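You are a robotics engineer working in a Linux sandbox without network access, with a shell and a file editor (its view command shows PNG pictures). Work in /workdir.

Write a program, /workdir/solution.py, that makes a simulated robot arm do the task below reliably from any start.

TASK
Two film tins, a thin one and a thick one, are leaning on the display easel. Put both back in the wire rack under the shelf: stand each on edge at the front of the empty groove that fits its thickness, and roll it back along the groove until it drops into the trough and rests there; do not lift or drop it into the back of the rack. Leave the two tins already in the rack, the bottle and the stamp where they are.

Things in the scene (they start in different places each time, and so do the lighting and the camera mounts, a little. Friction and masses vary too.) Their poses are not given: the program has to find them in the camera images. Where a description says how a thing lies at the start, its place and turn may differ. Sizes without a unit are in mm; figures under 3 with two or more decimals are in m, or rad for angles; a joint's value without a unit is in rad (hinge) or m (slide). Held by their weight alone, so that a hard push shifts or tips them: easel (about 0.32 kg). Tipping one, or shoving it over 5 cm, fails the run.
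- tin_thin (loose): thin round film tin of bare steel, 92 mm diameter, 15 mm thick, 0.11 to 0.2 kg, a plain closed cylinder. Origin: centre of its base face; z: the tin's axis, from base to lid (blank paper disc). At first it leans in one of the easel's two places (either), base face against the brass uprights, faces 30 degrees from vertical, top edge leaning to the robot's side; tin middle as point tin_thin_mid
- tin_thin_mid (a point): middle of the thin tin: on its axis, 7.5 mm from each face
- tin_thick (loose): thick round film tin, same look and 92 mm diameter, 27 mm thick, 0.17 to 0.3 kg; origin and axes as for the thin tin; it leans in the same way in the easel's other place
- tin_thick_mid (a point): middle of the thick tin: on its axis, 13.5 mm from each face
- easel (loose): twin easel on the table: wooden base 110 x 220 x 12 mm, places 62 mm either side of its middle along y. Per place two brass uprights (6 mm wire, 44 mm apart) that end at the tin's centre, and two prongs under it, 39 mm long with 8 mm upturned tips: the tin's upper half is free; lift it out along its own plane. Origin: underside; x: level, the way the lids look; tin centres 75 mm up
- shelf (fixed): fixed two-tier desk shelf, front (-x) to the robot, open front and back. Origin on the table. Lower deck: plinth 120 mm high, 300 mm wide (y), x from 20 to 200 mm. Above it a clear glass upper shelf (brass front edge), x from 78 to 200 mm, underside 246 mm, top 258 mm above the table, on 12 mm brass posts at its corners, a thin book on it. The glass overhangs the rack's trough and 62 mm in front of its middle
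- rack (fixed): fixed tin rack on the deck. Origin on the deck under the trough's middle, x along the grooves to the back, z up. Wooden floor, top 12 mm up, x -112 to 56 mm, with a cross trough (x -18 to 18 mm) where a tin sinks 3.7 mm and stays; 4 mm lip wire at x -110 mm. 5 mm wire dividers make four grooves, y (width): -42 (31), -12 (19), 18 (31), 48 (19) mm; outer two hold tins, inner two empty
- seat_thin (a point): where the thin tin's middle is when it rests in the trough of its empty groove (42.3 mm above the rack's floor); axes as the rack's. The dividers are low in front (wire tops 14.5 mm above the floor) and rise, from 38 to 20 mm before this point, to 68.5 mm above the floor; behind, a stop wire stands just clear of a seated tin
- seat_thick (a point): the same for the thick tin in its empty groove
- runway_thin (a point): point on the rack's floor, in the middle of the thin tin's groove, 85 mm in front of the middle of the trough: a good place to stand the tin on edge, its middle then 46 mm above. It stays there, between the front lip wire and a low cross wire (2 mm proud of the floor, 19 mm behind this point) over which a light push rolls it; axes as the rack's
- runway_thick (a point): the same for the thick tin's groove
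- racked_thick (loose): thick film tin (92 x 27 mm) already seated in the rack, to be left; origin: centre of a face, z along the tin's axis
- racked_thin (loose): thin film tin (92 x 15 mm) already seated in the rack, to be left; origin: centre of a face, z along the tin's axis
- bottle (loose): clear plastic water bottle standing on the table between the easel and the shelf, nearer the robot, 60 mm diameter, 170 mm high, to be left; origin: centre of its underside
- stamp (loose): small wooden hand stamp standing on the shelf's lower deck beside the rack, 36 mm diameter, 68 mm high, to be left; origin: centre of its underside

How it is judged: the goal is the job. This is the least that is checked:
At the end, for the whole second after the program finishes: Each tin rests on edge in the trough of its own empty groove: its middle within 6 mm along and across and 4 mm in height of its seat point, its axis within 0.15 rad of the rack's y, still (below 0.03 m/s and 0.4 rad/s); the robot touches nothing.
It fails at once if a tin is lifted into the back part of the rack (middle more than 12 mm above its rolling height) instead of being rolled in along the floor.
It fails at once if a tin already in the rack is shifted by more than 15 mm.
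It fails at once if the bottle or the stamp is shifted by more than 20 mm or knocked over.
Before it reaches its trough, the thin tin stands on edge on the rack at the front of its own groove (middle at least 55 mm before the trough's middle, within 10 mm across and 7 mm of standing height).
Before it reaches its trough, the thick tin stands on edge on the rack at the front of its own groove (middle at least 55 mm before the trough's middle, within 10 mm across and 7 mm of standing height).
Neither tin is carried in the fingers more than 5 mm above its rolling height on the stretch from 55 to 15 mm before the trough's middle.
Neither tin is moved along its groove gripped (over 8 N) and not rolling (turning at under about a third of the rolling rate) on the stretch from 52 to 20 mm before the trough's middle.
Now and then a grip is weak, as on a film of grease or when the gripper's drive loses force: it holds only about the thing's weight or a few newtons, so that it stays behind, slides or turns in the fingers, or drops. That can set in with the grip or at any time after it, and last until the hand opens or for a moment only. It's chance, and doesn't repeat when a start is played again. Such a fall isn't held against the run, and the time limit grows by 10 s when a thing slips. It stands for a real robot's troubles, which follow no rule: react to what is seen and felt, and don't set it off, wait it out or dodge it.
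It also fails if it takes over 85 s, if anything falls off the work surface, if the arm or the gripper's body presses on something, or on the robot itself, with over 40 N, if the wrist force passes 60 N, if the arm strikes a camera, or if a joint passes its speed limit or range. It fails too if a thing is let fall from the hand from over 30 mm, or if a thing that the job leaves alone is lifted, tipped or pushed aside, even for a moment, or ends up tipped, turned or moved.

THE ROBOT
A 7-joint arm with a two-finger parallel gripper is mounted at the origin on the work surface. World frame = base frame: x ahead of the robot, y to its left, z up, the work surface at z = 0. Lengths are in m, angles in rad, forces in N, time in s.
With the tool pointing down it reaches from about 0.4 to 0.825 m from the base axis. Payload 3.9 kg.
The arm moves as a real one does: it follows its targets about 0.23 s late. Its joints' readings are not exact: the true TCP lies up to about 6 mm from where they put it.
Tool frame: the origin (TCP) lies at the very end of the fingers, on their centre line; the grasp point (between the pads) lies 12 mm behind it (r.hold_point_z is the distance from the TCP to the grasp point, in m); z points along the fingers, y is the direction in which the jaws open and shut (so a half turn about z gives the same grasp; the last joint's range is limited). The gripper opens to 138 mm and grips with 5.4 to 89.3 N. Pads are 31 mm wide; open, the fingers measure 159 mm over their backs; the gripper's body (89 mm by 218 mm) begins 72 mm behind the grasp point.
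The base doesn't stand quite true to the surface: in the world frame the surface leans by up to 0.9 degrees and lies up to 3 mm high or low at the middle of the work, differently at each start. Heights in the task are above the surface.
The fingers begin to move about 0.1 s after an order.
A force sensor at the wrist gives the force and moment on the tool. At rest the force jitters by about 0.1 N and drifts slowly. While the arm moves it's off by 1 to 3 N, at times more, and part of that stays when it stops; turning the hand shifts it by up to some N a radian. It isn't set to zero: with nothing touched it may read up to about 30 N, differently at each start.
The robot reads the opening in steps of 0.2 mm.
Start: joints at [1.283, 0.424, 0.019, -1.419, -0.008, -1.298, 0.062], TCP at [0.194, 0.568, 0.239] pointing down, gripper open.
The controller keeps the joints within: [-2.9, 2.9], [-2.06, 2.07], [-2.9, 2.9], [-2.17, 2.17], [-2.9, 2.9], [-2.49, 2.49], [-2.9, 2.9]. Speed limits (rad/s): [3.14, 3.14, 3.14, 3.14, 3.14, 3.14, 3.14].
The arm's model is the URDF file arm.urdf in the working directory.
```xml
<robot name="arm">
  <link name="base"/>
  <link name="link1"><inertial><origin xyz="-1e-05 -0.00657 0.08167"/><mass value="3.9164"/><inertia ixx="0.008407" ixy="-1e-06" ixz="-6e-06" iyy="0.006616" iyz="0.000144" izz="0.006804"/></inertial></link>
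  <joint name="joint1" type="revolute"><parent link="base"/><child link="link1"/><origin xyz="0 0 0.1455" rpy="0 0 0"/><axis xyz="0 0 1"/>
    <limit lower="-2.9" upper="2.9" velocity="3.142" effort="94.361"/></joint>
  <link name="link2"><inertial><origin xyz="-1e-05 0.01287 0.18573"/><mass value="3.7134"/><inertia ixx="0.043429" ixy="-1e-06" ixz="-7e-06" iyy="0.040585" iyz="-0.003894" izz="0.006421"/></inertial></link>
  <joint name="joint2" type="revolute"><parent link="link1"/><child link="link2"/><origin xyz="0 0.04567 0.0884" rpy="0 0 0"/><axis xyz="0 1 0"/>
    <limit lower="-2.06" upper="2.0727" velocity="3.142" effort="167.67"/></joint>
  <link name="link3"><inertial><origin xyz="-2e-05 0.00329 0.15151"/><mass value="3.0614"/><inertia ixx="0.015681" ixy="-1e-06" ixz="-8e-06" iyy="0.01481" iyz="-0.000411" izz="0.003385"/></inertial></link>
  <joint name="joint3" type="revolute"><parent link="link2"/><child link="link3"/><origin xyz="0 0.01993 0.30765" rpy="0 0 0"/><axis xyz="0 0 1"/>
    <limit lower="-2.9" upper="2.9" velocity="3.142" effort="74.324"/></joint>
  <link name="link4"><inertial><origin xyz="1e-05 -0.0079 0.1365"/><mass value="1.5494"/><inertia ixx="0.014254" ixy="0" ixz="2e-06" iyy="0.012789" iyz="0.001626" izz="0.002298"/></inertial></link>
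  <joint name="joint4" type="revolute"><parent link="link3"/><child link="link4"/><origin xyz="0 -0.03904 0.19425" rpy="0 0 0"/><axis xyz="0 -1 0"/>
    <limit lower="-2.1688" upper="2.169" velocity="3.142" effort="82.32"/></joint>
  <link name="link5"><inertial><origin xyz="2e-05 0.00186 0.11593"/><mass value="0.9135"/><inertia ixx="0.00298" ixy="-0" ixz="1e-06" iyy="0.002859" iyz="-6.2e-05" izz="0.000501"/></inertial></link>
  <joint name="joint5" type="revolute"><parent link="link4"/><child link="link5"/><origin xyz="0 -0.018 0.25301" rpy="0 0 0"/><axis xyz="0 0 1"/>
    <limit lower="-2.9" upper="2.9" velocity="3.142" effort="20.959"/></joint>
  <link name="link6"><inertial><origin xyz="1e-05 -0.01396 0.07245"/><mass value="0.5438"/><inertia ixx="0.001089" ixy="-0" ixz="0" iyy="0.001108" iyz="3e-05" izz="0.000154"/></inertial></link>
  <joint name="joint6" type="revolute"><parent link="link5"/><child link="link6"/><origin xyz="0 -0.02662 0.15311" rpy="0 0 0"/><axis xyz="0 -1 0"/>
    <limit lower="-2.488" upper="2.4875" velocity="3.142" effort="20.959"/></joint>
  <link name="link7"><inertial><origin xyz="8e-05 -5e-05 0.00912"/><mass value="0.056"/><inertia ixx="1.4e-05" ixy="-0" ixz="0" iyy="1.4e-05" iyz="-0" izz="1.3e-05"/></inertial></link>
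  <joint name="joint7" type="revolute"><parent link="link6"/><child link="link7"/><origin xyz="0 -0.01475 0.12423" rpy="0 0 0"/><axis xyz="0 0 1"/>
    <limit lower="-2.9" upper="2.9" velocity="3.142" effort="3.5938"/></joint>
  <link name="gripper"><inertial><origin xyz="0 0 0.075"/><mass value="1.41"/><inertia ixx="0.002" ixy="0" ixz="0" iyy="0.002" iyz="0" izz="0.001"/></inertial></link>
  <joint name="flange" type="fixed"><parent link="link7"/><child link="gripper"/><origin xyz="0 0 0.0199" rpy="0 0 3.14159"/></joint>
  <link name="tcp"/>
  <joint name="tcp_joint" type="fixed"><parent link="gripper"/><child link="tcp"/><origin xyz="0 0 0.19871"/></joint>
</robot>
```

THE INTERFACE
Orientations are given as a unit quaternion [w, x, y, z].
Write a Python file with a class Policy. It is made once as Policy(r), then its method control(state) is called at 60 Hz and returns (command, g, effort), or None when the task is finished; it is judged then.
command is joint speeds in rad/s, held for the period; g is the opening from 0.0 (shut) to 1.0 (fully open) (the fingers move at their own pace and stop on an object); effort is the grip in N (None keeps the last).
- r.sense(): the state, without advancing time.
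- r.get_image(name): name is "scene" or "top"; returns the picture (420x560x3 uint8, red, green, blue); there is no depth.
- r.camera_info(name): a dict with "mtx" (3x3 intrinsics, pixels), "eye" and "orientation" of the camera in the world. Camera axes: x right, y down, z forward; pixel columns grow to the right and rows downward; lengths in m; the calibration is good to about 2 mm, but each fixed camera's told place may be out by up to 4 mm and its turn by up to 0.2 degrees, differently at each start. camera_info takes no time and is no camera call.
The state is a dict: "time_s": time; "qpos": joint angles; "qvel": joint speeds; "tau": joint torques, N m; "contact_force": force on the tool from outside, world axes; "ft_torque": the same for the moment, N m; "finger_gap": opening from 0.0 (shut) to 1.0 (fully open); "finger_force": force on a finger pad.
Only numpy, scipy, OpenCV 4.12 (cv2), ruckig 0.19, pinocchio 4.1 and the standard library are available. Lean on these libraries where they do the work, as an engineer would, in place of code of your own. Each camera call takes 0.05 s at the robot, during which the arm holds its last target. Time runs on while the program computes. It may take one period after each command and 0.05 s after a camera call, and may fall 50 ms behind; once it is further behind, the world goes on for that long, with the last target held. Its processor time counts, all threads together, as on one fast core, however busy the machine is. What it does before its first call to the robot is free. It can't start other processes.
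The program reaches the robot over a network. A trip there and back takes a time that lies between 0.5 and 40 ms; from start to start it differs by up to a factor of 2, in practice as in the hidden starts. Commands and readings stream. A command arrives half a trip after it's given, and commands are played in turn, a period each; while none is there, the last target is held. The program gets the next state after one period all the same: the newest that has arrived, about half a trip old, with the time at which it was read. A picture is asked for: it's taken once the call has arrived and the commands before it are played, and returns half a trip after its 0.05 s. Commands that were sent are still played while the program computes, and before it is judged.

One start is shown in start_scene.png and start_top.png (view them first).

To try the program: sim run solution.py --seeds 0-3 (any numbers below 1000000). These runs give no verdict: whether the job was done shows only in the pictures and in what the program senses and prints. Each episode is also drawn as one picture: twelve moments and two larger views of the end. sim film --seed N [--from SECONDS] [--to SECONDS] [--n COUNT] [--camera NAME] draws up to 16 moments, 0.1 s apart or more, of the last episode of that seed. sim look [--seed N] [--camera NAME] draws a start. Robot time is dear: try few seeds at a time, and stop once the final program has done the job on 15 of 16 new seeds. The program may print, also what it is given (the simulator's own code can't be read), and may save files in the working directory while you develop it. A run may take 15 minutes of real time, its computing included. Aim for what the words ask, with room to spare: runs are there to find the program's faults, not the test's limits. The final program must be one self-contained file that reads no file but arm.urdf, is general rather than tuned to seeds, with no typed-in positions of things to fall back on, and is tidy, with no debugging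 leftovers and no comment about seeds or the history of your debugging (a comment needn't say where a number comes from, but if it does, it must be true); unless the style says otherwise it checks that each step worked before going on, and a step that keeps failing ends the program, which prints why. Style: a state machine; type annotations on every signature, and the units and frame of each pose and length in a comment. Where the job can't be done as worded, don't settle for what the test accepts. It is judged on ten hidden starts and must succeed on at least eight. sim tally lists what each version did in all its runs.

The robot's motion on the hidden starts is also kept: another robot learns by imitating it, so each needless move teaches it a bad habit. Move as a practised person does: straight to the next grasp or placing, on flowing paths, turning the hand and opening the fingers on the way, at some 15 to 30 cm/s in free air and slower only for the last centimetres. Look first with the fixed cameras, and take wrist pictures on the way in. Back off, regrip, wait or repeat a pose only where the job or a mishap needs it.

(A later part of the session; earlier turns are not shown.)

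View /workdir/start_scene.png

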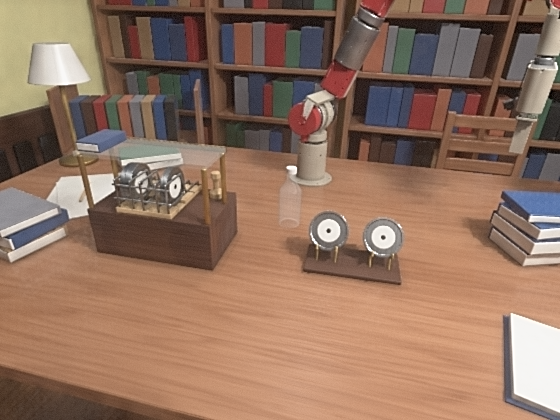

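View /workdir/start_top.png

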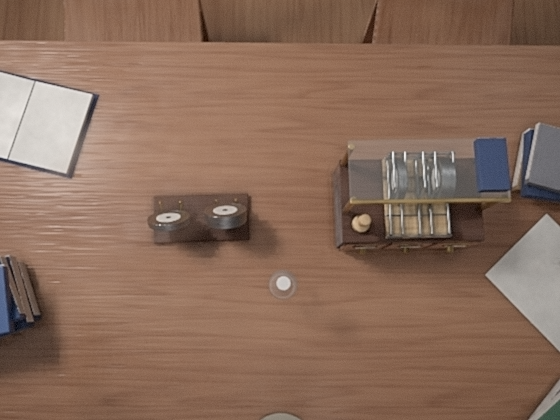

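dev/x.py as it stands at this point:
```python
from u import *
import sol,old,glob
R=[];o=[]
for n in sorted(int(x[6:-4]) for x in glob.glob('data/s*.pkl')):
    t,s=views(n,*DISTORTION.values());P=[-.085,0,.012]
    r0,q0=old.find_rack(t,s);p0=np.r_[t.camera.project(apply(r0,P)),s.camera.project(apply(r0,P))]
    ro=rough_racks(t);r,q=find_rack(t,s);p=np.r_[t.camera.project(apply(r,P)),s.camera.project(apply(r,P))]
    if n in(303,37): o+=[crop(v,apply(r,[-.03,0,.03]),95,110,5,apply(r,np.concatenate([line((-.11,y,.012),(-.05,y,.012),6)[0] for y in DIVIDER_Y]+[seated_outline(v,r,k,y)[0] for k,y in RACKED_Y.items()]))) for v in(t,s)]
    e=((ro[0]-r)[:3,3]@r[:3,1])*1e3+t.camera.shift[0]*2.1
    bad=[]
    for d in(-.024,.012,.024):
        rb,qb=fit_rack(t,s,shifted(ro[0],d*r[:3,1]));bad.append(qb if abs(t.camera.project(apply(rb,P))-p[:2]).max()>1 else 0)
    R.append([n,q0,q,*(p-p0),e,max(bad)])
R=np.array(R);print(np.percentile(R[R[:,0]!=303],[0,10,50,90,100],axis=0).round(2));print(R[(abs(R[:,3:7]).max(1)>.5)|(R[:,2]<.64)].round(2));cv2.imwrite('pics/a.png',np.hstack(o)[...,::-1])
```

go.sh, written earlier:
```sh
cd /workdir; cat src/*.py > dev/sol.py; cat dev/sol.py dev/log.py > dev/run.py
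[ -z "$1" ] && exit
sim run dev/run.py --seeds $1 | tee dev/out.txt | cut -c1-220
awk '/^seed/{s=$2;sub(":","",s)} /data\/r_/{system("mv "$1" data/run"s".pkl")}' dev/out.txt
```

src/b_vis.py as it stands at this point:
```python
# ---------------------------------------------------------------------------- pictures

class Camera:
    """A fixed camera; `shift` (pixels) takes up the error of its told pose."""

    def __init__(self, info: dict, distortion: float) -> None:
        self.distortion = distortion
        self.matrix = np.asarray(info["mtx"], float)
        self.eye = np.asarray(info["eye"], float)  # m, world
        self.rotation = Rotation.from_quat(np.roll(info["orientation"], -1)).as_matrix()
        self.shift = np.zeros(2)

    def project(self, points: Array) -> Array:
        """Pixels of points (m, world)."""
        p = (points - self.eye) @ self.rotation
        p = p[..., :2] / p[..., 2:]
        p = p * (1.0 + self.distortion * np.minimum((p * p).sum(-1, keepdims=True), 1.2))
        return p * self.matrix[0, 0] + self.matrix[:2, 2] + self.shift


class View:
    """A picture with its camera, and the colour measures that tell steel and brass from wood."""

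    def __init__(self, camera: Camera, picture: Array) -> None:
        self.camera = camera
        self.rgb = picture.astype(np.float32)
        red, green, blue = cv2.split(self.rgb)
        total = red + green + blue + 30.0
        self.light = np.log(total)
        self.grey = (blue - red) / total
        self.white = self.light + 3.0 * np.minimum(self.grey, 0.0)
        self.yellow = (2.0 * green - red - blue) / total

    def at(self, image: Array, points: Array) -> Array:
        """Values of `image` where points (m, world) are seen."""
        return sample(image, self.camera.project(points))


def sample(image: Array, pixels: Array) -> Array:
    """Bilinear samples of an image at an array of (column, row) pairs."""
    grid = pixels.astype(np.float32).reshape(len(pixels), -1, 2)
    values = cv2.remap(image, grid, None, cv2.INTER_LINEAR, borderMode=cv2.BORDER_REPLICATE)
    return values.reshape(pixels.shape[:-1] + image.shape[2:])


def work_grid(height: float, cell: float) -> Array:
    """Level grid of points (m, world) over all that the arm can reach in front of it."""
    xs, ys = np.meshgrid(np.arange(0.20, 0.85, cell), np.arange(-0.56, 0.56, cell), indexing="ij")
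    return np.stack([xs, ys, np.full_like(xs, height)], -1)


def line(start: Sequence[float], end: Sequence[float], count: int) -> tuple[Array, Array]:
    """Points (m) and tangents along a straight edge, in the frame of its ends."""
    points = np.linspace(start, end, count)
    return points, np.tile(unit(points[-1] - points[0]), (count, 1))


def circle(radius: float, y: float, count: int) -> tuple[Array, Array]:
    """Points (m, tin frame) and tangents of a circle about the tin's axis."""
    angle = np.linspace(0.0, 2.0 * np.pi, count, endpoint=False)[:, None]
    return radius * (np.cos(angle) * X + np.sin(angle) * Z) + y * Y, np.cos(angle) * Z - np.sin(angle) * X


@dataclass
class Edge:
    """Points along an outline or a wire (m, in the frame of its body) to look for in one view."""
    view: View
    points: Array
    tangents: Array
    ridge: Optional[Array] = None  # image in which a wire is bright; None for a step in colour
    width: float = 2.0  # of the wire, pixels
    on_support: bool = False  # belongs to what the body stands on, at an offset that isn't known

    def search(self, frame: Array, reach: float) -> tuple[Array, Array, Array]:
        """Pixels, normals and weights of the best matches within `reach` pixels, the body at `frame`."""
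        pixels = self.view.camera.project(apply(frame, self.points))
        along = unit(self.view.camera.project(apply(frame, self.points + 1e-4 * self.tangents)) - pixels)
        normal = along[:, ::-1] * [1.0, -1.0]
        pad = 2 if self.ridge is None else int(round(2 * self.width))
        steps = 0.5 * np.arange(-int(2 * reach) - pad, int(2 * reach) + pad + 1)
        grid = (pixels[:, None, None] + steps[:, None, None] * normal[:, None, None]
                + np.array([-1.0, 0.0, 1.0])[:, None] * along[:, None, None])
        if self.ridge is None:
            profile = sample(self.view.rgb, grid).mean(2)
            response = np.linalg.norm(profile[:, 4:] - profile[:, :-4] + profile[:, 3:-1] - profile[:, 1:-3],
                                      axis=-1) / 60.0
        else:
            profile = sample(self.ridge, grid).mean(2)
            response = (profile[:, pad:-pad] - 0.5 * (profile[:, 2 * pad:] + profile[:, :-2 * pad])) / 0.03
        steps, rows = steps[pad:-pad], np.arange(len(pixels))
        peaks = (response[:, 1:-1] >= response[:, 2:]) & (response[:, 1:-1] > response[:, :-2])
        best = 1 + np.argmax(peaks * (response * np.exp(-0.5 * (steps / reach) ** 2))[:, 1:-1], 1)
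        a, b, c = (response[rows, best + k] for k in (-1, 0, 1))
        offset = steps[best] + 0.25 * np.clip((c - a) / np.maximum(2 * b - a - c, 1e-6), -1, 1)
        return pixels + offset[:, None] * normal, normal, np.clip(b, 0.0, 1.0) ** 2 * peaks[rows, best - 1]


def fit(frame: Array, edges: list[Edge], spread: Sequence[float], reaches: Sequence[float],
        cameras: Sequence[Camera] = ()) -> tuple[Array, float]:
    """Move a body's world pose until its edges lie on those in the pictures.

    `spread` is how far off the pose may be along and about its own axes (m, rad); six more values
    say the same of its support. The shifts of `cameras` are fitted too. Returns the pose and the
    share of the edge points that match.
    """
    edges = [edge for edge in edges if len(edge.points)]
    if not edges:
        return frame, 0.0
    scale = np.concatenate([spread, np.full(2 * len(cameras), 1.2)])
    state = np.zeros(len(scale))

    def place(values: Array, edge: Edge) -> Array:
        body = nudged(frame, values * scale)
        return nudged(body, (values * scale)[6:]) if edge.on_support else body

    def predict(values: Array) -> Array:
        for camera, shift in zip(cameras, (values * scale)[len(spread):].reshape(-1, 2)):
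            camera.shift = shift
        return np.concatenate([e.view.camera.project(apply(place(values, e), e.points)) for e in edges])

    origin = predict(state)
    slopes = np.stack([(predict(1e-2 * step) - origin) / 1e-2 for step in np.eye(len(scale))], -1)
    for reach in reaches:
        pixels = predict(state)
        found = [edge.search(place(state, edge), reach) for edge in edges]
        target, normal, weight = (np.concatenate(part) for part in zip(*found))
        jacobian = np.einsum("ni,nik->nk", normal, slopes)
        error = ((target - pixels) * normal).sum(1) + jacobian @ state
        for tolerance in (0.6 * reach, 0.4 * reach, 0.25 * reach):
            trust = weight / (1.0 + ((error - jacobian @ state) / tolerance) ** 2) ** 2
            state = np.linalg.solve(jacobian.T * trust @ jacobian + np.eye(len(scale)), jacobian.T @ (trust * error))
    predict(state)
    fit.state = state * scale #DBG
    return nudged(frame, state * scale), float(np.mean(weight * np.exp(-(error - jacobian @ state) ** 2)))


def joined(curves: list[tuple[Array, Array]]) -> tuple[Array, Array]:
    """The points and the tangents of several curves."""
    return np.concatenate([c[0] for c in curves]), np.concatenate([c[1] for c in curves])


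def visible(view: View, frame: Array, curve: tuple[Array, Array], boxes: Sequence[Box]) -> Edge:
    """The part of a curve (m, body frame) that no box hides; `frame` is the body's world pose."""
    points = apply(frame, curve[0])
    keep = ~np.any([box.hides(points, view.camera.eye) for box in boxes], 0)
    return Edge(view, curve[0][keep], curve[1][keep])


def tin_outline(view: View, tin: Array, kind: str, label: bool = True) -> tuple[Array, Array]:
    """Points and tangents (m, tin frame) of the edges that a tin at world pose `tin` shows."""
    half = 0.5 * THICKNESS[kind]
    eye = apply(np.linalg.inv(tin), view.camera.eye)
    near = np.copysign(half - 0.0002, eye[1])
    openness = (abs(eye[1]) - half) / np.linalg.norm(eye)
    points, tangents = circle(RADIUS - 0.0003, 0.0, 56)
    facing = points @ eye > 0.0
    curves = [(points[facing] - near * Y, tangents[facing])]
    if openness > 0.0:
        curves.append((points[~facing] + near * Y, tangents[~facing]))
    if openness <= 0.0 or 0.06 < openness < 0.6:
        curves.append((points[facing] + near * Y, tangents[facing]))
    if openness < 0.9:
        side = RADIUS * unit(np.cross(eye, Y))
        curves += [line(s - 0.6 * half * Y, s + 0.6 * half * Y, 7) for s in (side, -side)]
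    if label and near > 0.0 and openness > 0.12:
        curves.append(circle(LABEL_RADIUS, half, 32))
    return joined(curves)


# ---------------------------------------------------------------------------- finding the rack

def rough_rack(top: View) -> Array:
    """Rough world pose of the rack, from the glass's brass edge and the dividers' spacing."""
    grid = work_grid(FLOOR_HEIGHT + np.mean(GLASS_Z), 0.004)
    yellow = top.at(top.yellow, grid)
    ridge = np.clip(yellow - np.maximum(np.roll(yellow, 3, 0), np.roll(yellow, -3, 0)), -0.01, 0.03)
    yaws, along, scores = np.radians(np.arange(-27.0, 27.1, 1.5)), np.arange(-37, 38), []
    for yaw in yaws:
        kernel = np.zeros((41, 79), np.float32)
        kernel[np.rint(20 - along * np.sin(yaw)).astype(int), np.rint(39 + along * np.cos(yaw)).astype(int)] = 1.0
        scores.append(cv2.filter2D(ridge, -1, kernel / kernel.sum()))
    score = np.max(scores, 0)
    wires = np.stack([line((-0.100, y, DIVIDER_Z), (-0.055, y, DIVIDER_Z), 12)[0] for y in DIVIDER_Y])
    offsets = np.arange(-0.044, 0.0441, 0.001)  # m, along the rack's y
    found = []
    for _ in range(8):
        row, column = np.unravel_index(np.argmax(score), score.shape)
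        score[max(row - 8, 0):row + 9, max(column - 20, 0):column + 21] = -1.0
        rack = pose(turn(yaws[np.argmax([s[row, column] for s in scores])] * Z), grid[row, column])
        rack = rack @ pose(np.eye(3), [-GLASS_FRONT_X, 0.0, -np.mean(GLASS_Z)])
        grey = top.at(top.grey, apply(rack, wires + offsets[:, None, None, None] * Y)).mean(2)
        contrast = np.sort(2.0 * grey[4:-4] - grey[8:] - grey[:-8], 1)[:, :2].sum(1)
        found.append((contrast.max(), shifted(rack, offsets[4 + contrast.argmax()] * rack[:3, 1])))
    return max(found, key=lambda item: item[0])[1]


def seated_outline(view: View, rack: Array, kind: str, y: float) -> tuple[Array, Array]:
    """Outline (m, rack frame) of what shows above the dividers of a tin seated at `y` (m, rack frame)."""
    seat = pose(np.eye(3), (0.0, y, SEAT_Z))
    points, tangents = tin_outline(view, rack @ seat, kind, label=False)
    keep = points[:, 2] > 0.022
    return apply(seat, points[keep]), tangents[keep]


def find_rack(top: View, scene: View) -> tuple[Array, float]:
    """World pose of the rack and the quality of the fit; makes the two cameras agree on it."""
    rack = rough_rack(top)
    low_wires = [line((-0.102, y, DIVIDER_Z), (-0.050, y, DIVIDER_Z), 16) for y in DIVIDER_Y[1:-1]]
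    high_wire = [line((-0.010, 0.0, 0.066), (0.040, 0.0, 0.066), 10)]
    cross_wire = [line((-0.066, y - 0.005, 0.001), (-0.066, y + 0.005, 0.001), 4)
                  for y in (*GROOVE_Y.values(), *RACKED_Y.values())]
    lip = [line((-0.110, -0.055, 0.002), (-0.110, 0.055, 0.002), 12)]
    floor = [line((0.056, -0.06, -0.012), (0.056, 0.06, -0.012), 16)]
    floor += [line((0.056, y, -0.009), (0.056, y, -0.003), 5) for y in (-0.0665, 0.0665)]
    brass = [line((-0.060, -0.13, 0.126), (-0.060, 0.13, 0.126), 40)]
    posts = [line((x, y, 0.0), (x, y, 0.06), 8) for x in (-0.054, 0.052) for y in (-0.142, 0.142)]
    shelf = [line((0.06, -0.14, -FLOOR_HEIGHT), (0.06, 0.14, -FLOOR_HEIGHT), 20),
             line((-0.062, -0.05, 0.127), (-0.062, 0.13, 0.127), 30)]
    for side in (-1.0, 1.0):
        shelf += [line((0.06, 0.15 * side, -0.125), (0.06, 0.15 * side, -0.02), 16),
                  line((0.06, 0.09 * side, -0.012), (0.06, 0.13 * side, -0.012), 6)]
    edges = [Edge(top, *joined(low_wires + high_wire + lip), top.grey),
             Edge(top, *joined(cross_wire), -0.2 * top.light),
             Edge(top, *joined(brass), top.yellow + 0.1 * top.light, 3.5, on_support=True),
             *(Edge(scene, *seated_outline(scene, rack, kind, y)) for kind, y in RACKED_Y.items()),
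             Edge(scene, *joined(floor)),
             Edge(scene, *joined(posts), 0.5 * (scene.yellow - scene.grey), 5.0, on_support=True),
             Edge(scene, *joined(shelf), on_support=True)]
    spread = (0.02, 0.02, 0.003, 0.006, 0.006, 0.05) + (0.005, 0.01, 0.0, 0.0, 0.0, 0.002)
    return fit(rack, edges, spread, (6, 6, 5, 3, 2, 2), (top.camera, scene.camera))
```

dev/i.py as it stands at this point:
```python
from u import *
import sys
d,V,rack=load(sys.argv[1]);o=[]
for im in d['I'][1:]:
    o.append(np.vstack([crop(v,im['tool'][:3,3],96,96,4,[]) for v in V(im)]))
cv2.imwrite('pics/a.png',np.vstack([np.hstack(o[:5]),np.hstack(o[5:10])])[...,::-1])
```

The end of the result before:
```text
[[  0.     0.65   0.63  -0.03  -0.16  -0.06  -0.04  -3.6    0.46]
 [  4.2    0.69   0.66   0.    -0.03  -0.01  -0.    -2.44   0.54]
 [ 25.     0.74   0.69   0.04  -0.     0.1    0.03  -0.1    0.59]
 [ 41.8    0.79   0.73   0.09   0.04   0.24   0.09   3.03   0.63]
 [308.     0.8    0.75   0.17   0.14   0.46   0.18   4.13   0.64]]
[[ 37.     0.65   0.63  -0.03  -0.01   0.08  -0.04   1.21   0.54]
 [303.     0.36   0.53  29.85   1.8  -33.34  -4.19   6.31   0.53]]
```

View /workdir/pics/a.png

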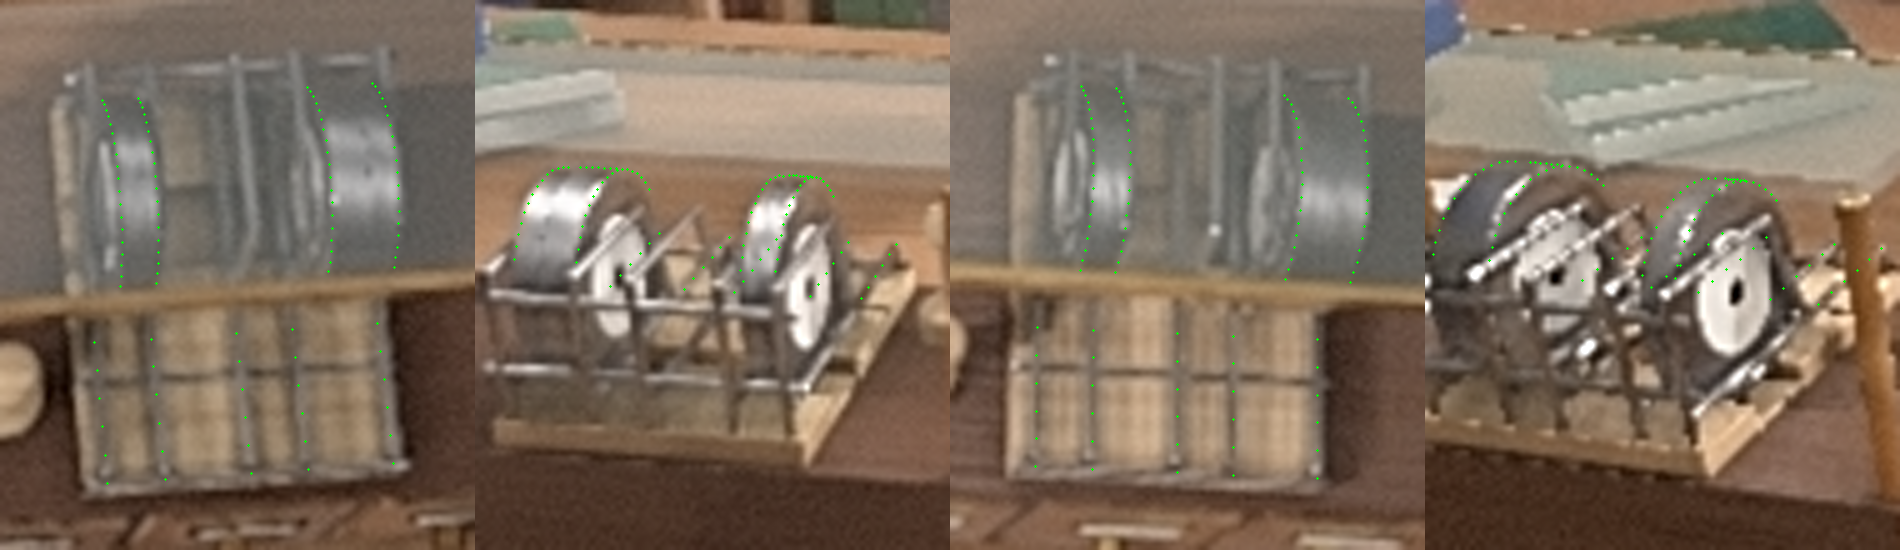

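```bash
cd /workdir; python3 - <<'E'
def rep(f,*prs):
    s=open(f).read()
    for a,b in prs:
        assert a in s,a;s=s.replace(a,b)
    open(f,'w').write(s)
rep('src/b_vis.py',("    return fit(rack, above + support + [own], spread, (4, 3, 2, 2), (top.camera, scene.camera))\n",
"""    rack, quality = fit(rack, above + support + [own], spread, (4, 3, 2, 2), (top.camera, scene.camera))
    strain = abs(top.camera.shift[0]) + abs(scene.camera.shift[0])  # pixels; large if one view matched wrong wires
    return rack, quality - 0.03 * max(strain - 5.0, 0.0)
"""),("np.arange(-0.044, 0.0441, 0.001)","np.arange(-0.060, 0.0601, 0.001)"),("        if quality > 0.64:\n","        if quality > 0.5:\n"))
rep('src/e_pol.py',("rack_quality < 0.5 or","rack_quality < 0.44 or"),("rack_quality < 0.5 else","rack_quality < 0.44 else"))
E
sh dev/go.sh; OMP_NUM_THREADS=1 python3 dev/x.py; for s in 303 308 37; do sh dev/go.sh $s-$s | grep -v 'route\|printed\|1 run\|swing'; done
```

```text
[[  0.     0.65   0.56  -0.18  -5.74  -0.1   -0.23  -5.3    0.28]
 [  4.2    0.69   0.66  -0.    -0.04  -0.01  -0.01  -2.32   0.39]
 [ 25.     0.74   0.69   0.04   0.     0.1    0.02  -0.1    0.49]
 [ 41.8    0.79   0.73   0.09   0.04   0.24   0.09   2.85   0.56]
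 [308.     0.8    0.74   0.17   0.14   0.46   0.18   3.93   0.59]]
[[ 37.     0.65   0.63  -0.01   0.04   0.07   0.01   1.22   0.49]
 [ 41.     0.68   0.56  -0.18  -5.74  -0.1   -0.23   2.76   0.28]
 [303.     0.36   0.53  29.85   1.8  -33.34  -4.19   6.31   0.53]]
seed 303: ran (28.22 s, 0.61 s of it while the program computed)
  : {'wrist_N': 4.64, 'joint_speed': 0.44}
    survey 0.53 0.63 [ 0.6455 -0.302   0.1331] [0.5232 0.1938 0.0001] [ 0.362 -0.024  0.17 ]
    seen [-1.  -1.2  3. ] 0.4
    touch [ 1.3954 -0.4292 -1.134 ] [-0.2885 -0.0393  3.7881]
    groove [ 0.512 -0.085  0.329 -0.048  0.305 -0.044]
    groove [ 0.175 -0.085  0.396 -0.045  0.426 -0.02 ]
    seat 0 [0.33 0.19 0.73]
    easel 0.6455013935057345 0.0 0.0
    seen [0.  0.4 4. ] 0.45
    touch [-0.4614 -0.254   0.1281] [-0.3835  0.3621  3.3571]
    groove [ 0.456 -0.085  0.307 -0.06   0.261 -0.02 ]
    groove [ 0.297 -0.085  0.327 -0.045  0.39  -0.021]
    seat 0 [0.24 0.19 0.76]
    Both tins rest in the trough.
seed 308: ran (28.65 s, 0.57 s of it while the program computed)
  : {'wrist_N': 5.34, 'joint_speed': 0.48}
    survey 0.74 0.66 [ 0.5665 -0.1864  0.1286] [ 0.4763  0.2802 -0.0011] [0.398 0.002 0.17 ]
    seen [-8.  -2.8  0. ] 0.41
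    touch [ 0.119  -0.7458 -0.0192] [-0.4846  0.3341  3.4703]
    groove [ 0.461 -0.085  0.3   -0.054  0.282 -0.03 ]
    groove [ 0.228 -0.085  0.397 -0.045  0.423 -0.02 ]
    seat 0 [0.16 0.17 0.67]
    easel 0.6064015366700659 0.0 0.0
    seen [-6.   0.4  1. ] 0.47
    touch [ 0.5912 -0.5455 -0.1771] [-0.9154 -0.1175  3.9773]
    groove [ 0.461 -0.085  0.331 -0.047  0.352 -0.027]
    groove [ 0.258 -0.085  0.451 -0.047  0.385 -0.021]
    seat 0 [0.28 0.21 0.67]
    Both tins rest in the trough.
seed 37: ran (27.45 s, 0.57 s of it while the program computed)
  : {'wrist_N': 4.5, 'joint_speed': 0.47}
    survey 0.62 0.62 [ 0.6056 -0.1635  0.1315] [ 0.5535  0.1892 -0.0013] [0.384 0.014 0.17 ]
    seen [ 0.   1.6 -3. ] 0.47
    touch [ 3.5604 -1.1199 -2.9337] [-1.1063 -0.7236  3.6651]
    groove [ 0.49  -0.085  0.341 -0.058  0.273 -0.044]
    groove [ 0.161 -0.085  0.373 -0.047  0.405 -0.02 ]
    seat 0 [0.19 0.16 0.64]
    easel 0.5747063564107628 0.0 0.0
    seen [-1.  2.  1.] 0.51
    touch [-0.2474 -1.1582  0.4805] [-0.8812 -0.2214  3.5756]
    groove [ 0.512 -0.085  0.323 -0.045  0.318 -0.021]
    groove [ 0.288 -0.085  0.371 -0.045  0.38  -0.02 ]
    seat 0 [0.12 0.13 0.7 ]
    Both tins rest in the trough.
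```

```bash
cd /workdir; python3 - <<'E'
s=open('src/b_vis.py').read()
a="    rack, _ = fit(rack, above, (0.02, 0.02, 0.0, 0.0, 0.0, 0.05) + (0.005,) + (0.0,) * 5, (5, 4, 3, 2))\n";assert a in s
s=s.replace(a,"""    level = (0.02, 0.02, 0.0, 0.0, 0.0, 0.05) + (0.001, 0.0, 0.0, 0.0, 0.0, 0.0)
    rack, _ = max((fit(shifted(rack, x * rack[:3, 0]), above, level, (5, 4, 3, 2)) for x in (0.0, -0.01, 0.01)),
                  key=lambda item: item[1])
""")
s=s.replace("for rough in rough_racks(top)[:5]:","for rank, rough in enumerate(rough_racks(top)[:4]):").replace("found.append((rack, quality, top","found.append((rack, quality - 0.03 * rank, top").replace("if quality > 0.5:","if quality > 0.6:")
open('src/b_vis.py','w').write(s)
E
sh dev/go.sh; OMP_NUM_THREADS=1 python3 dev/x.py
```

```text
[[  0.     0.65   0.63  -0.02  -0.14  -0.07  -0.03  -5.3    0.37]
 [  4.2    0.69   0.66   0.    -0.03   0.    -0.    -2.3    0.4 ]
 [ 25.     0.74   0.69   0.04   0.     0.1    0.02  -0.09   0.49]
 [ 41.8    0.79   0.73   0.09   0.04   0.23   0.09   2.97   0.56]
 [308.     0.8    0.75   0.17   0.12   0.46   0.18   3.92   0.59]]
[[ 37.     0.65   0.63  -0.01   0.04   0.08   0.01   1.21   0.49]
 [303.     0.36   0.53  29.85   1.81 -33.37  -4.18   6.32   0.53]]
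```

```bash
cd /workdir; grep -v '#DBG' dev/sol.py > solution.py; awk 'length>120' solution.py; grep -c 'DBG\|fit.state\|seed' solution.py
python3 - <<'E'
import ast,re
src=open('/workdir/solution.py').read()
for n in ast.walk(ast.parse(src)):
    if isinstance(n,ast.FunctionDef):
        if n.returns is None or any(a.annotation is None and a.arg!='self' for a in n.args.args): print('ann',n.name)
        if len(re.findall(r'\b'+n.name+r'\b',src))<2: print('unused',n.name)
E
rm -f dev/final.txt; for s in 400-403 404-407 408-411 412-415; do sim run solution.py --seeds $s >> dev/final.txt; [ $(grep -ci 'stopped' dev/final.txt) -ge 2 ] && break; done; sim tally | tail -1; sed "s,peaks.*limit),," dev/final.txt | grep -v 'printed\|drawn\|4 run' | tr -d '\n' | sed 's/seed/\nseed/g'
python3 - <<'E'
import re,cv2,numpy as np
F=re.findall(r'picture: (\S+)',open('dev/final.txt').read());o=[]
for f in F:
    im=cv2.imread(f)[795:1015,650:1140].copy();cv2.putText(im,f[-7:-4],(5,212),0,.6,(255,255,255),2);o.append(im)
cv2.imwrite('pics/a.png',np.vstack([np.hstack(o[i:i+4]) for i in range(0,len(o),4)]))
E
```

View /workdir/pics/a.png

```text
0
version 19, solution.py as it stands: 16 runs, on seeds 400-415; peak wrist force 10 N, highest fall 0 mm, largest shift of a thing to be left alone 8 mm

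seed 400: ran (27.32 s, 0.59 s of it while the program computed)  : {'wrist_N': 6.04, 'joint_speed': 0.48}    Both tins rest in the trough.
seed 401: ran (27.42 s, 0.58 s of it while the program computed)  : {'wrist_N': 3.64, 'joint_speed': 0.45}    Both tins rest in the trough.
seed 402: ran (27.87 s, 0.67 s of it while the program computed)  : {'wrist_N': 7.7, 'joint_speed': 0.47}    Both tins rest in the trough.
seed 403: ran (27.67 s, 0.61 s of it while the program computed)  : {'wrist_N': 4.23, 'joint_speed': 0.47}    Both tins rest in the trough.
seed 404: ran (27.92 s, 0.6 s of it while the program computed)  : {'wrist_N': 5.51, 'joint_speed': 0.49}    Both tins rest in the trough.
seed 405: ran (27.67 s, 0.62 s of it while the program computed)  : {'wrist_N': 5.56, 'joint_speed': 0.47}    Both tins rest in the trough.
seed 406: ran (27.1 s, 0.63 s of it while the program computed)  : {'wrist_N': 4.91, 'joint_speed': 0.46}    Both tins rest in the trough.
seed 407: ran (28.43 s, 0.64 s of it while the program computed)  : {'wrist_N': 9.76, 'joint_speed': 0.47}    Both tins rest in the trough.
seed 408: ran (27.76 s, 0.61 s of it while the program computed)  : {'wrist_N': 8.37, 'joint_speed': 0.45}    Both tins rest in the trough.
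seed 409: ran (26.45 s, 0.65 s of it while the program computed)  : {'wrist_N': 4.94, 'joint_speed': 0.46}    Both tins rest in the trough.
seed 410: ran (26.91 s, 0.65 s of it while the program computed)  : {'wrist_N': 4.25, 'joint_speed': 0.46}    Both tins rest in the trough.
seed 411: ran (27.62 s, 0.53 s of it while the program computed)  : {'wrist_N': 5.53, 'joint_speed': 0.46}    Both tins rest in the trough.
seed 412: ran (28.26 s, 0.67 s of it while the program computed)  : {'wrist_N': 8.66, 'joint_speed': 0.47}    Both tins rest in the trough.
seed 413: ran (27.41 s, 0.64 s of it while the program computed)  : {'wrist_N': 4.5, 'joint_speed': 0.46}    Both tins rest in the trough.
seed 414: ran (28.95 s, 0.61 s of it while the program computed)  : {'wrist_N': 8.26, 'joint_speed': 0.5}    Both tins rest in the trough.
seed 415: ran (26.72 s, 0.58 s of it while the program computed)  : {'wrist_N': 4.58, 'joint_speed': 0.45}    Both tins rest in the trough.
```

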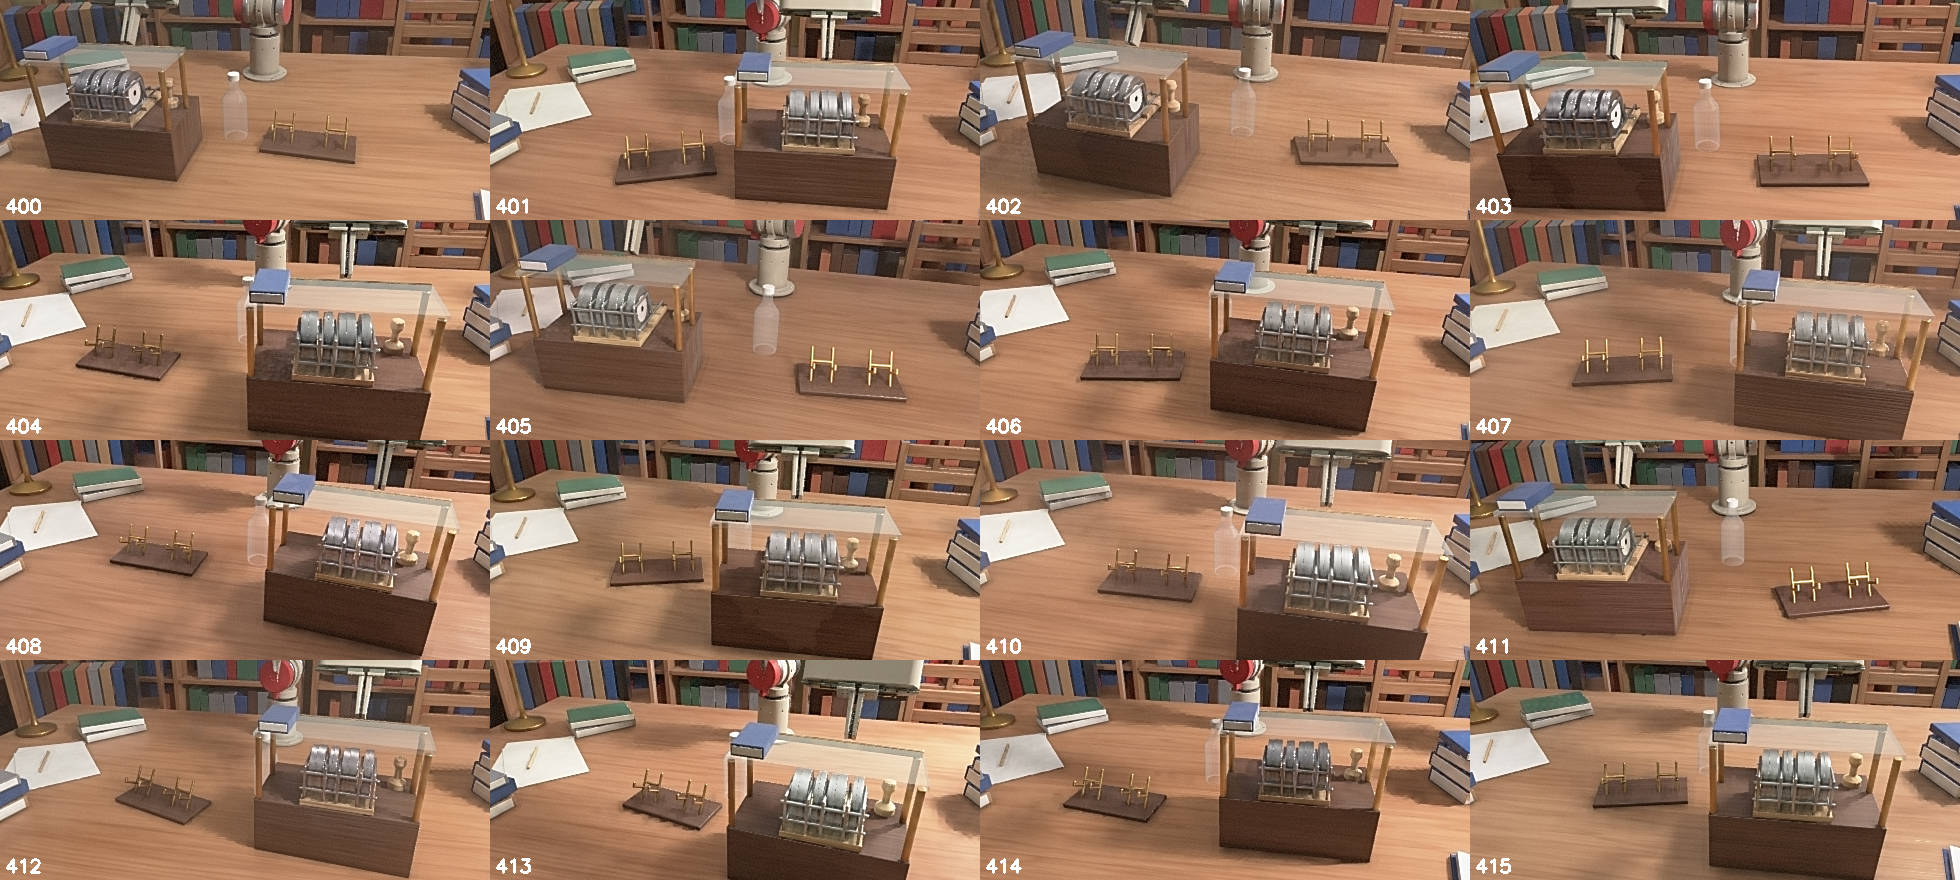

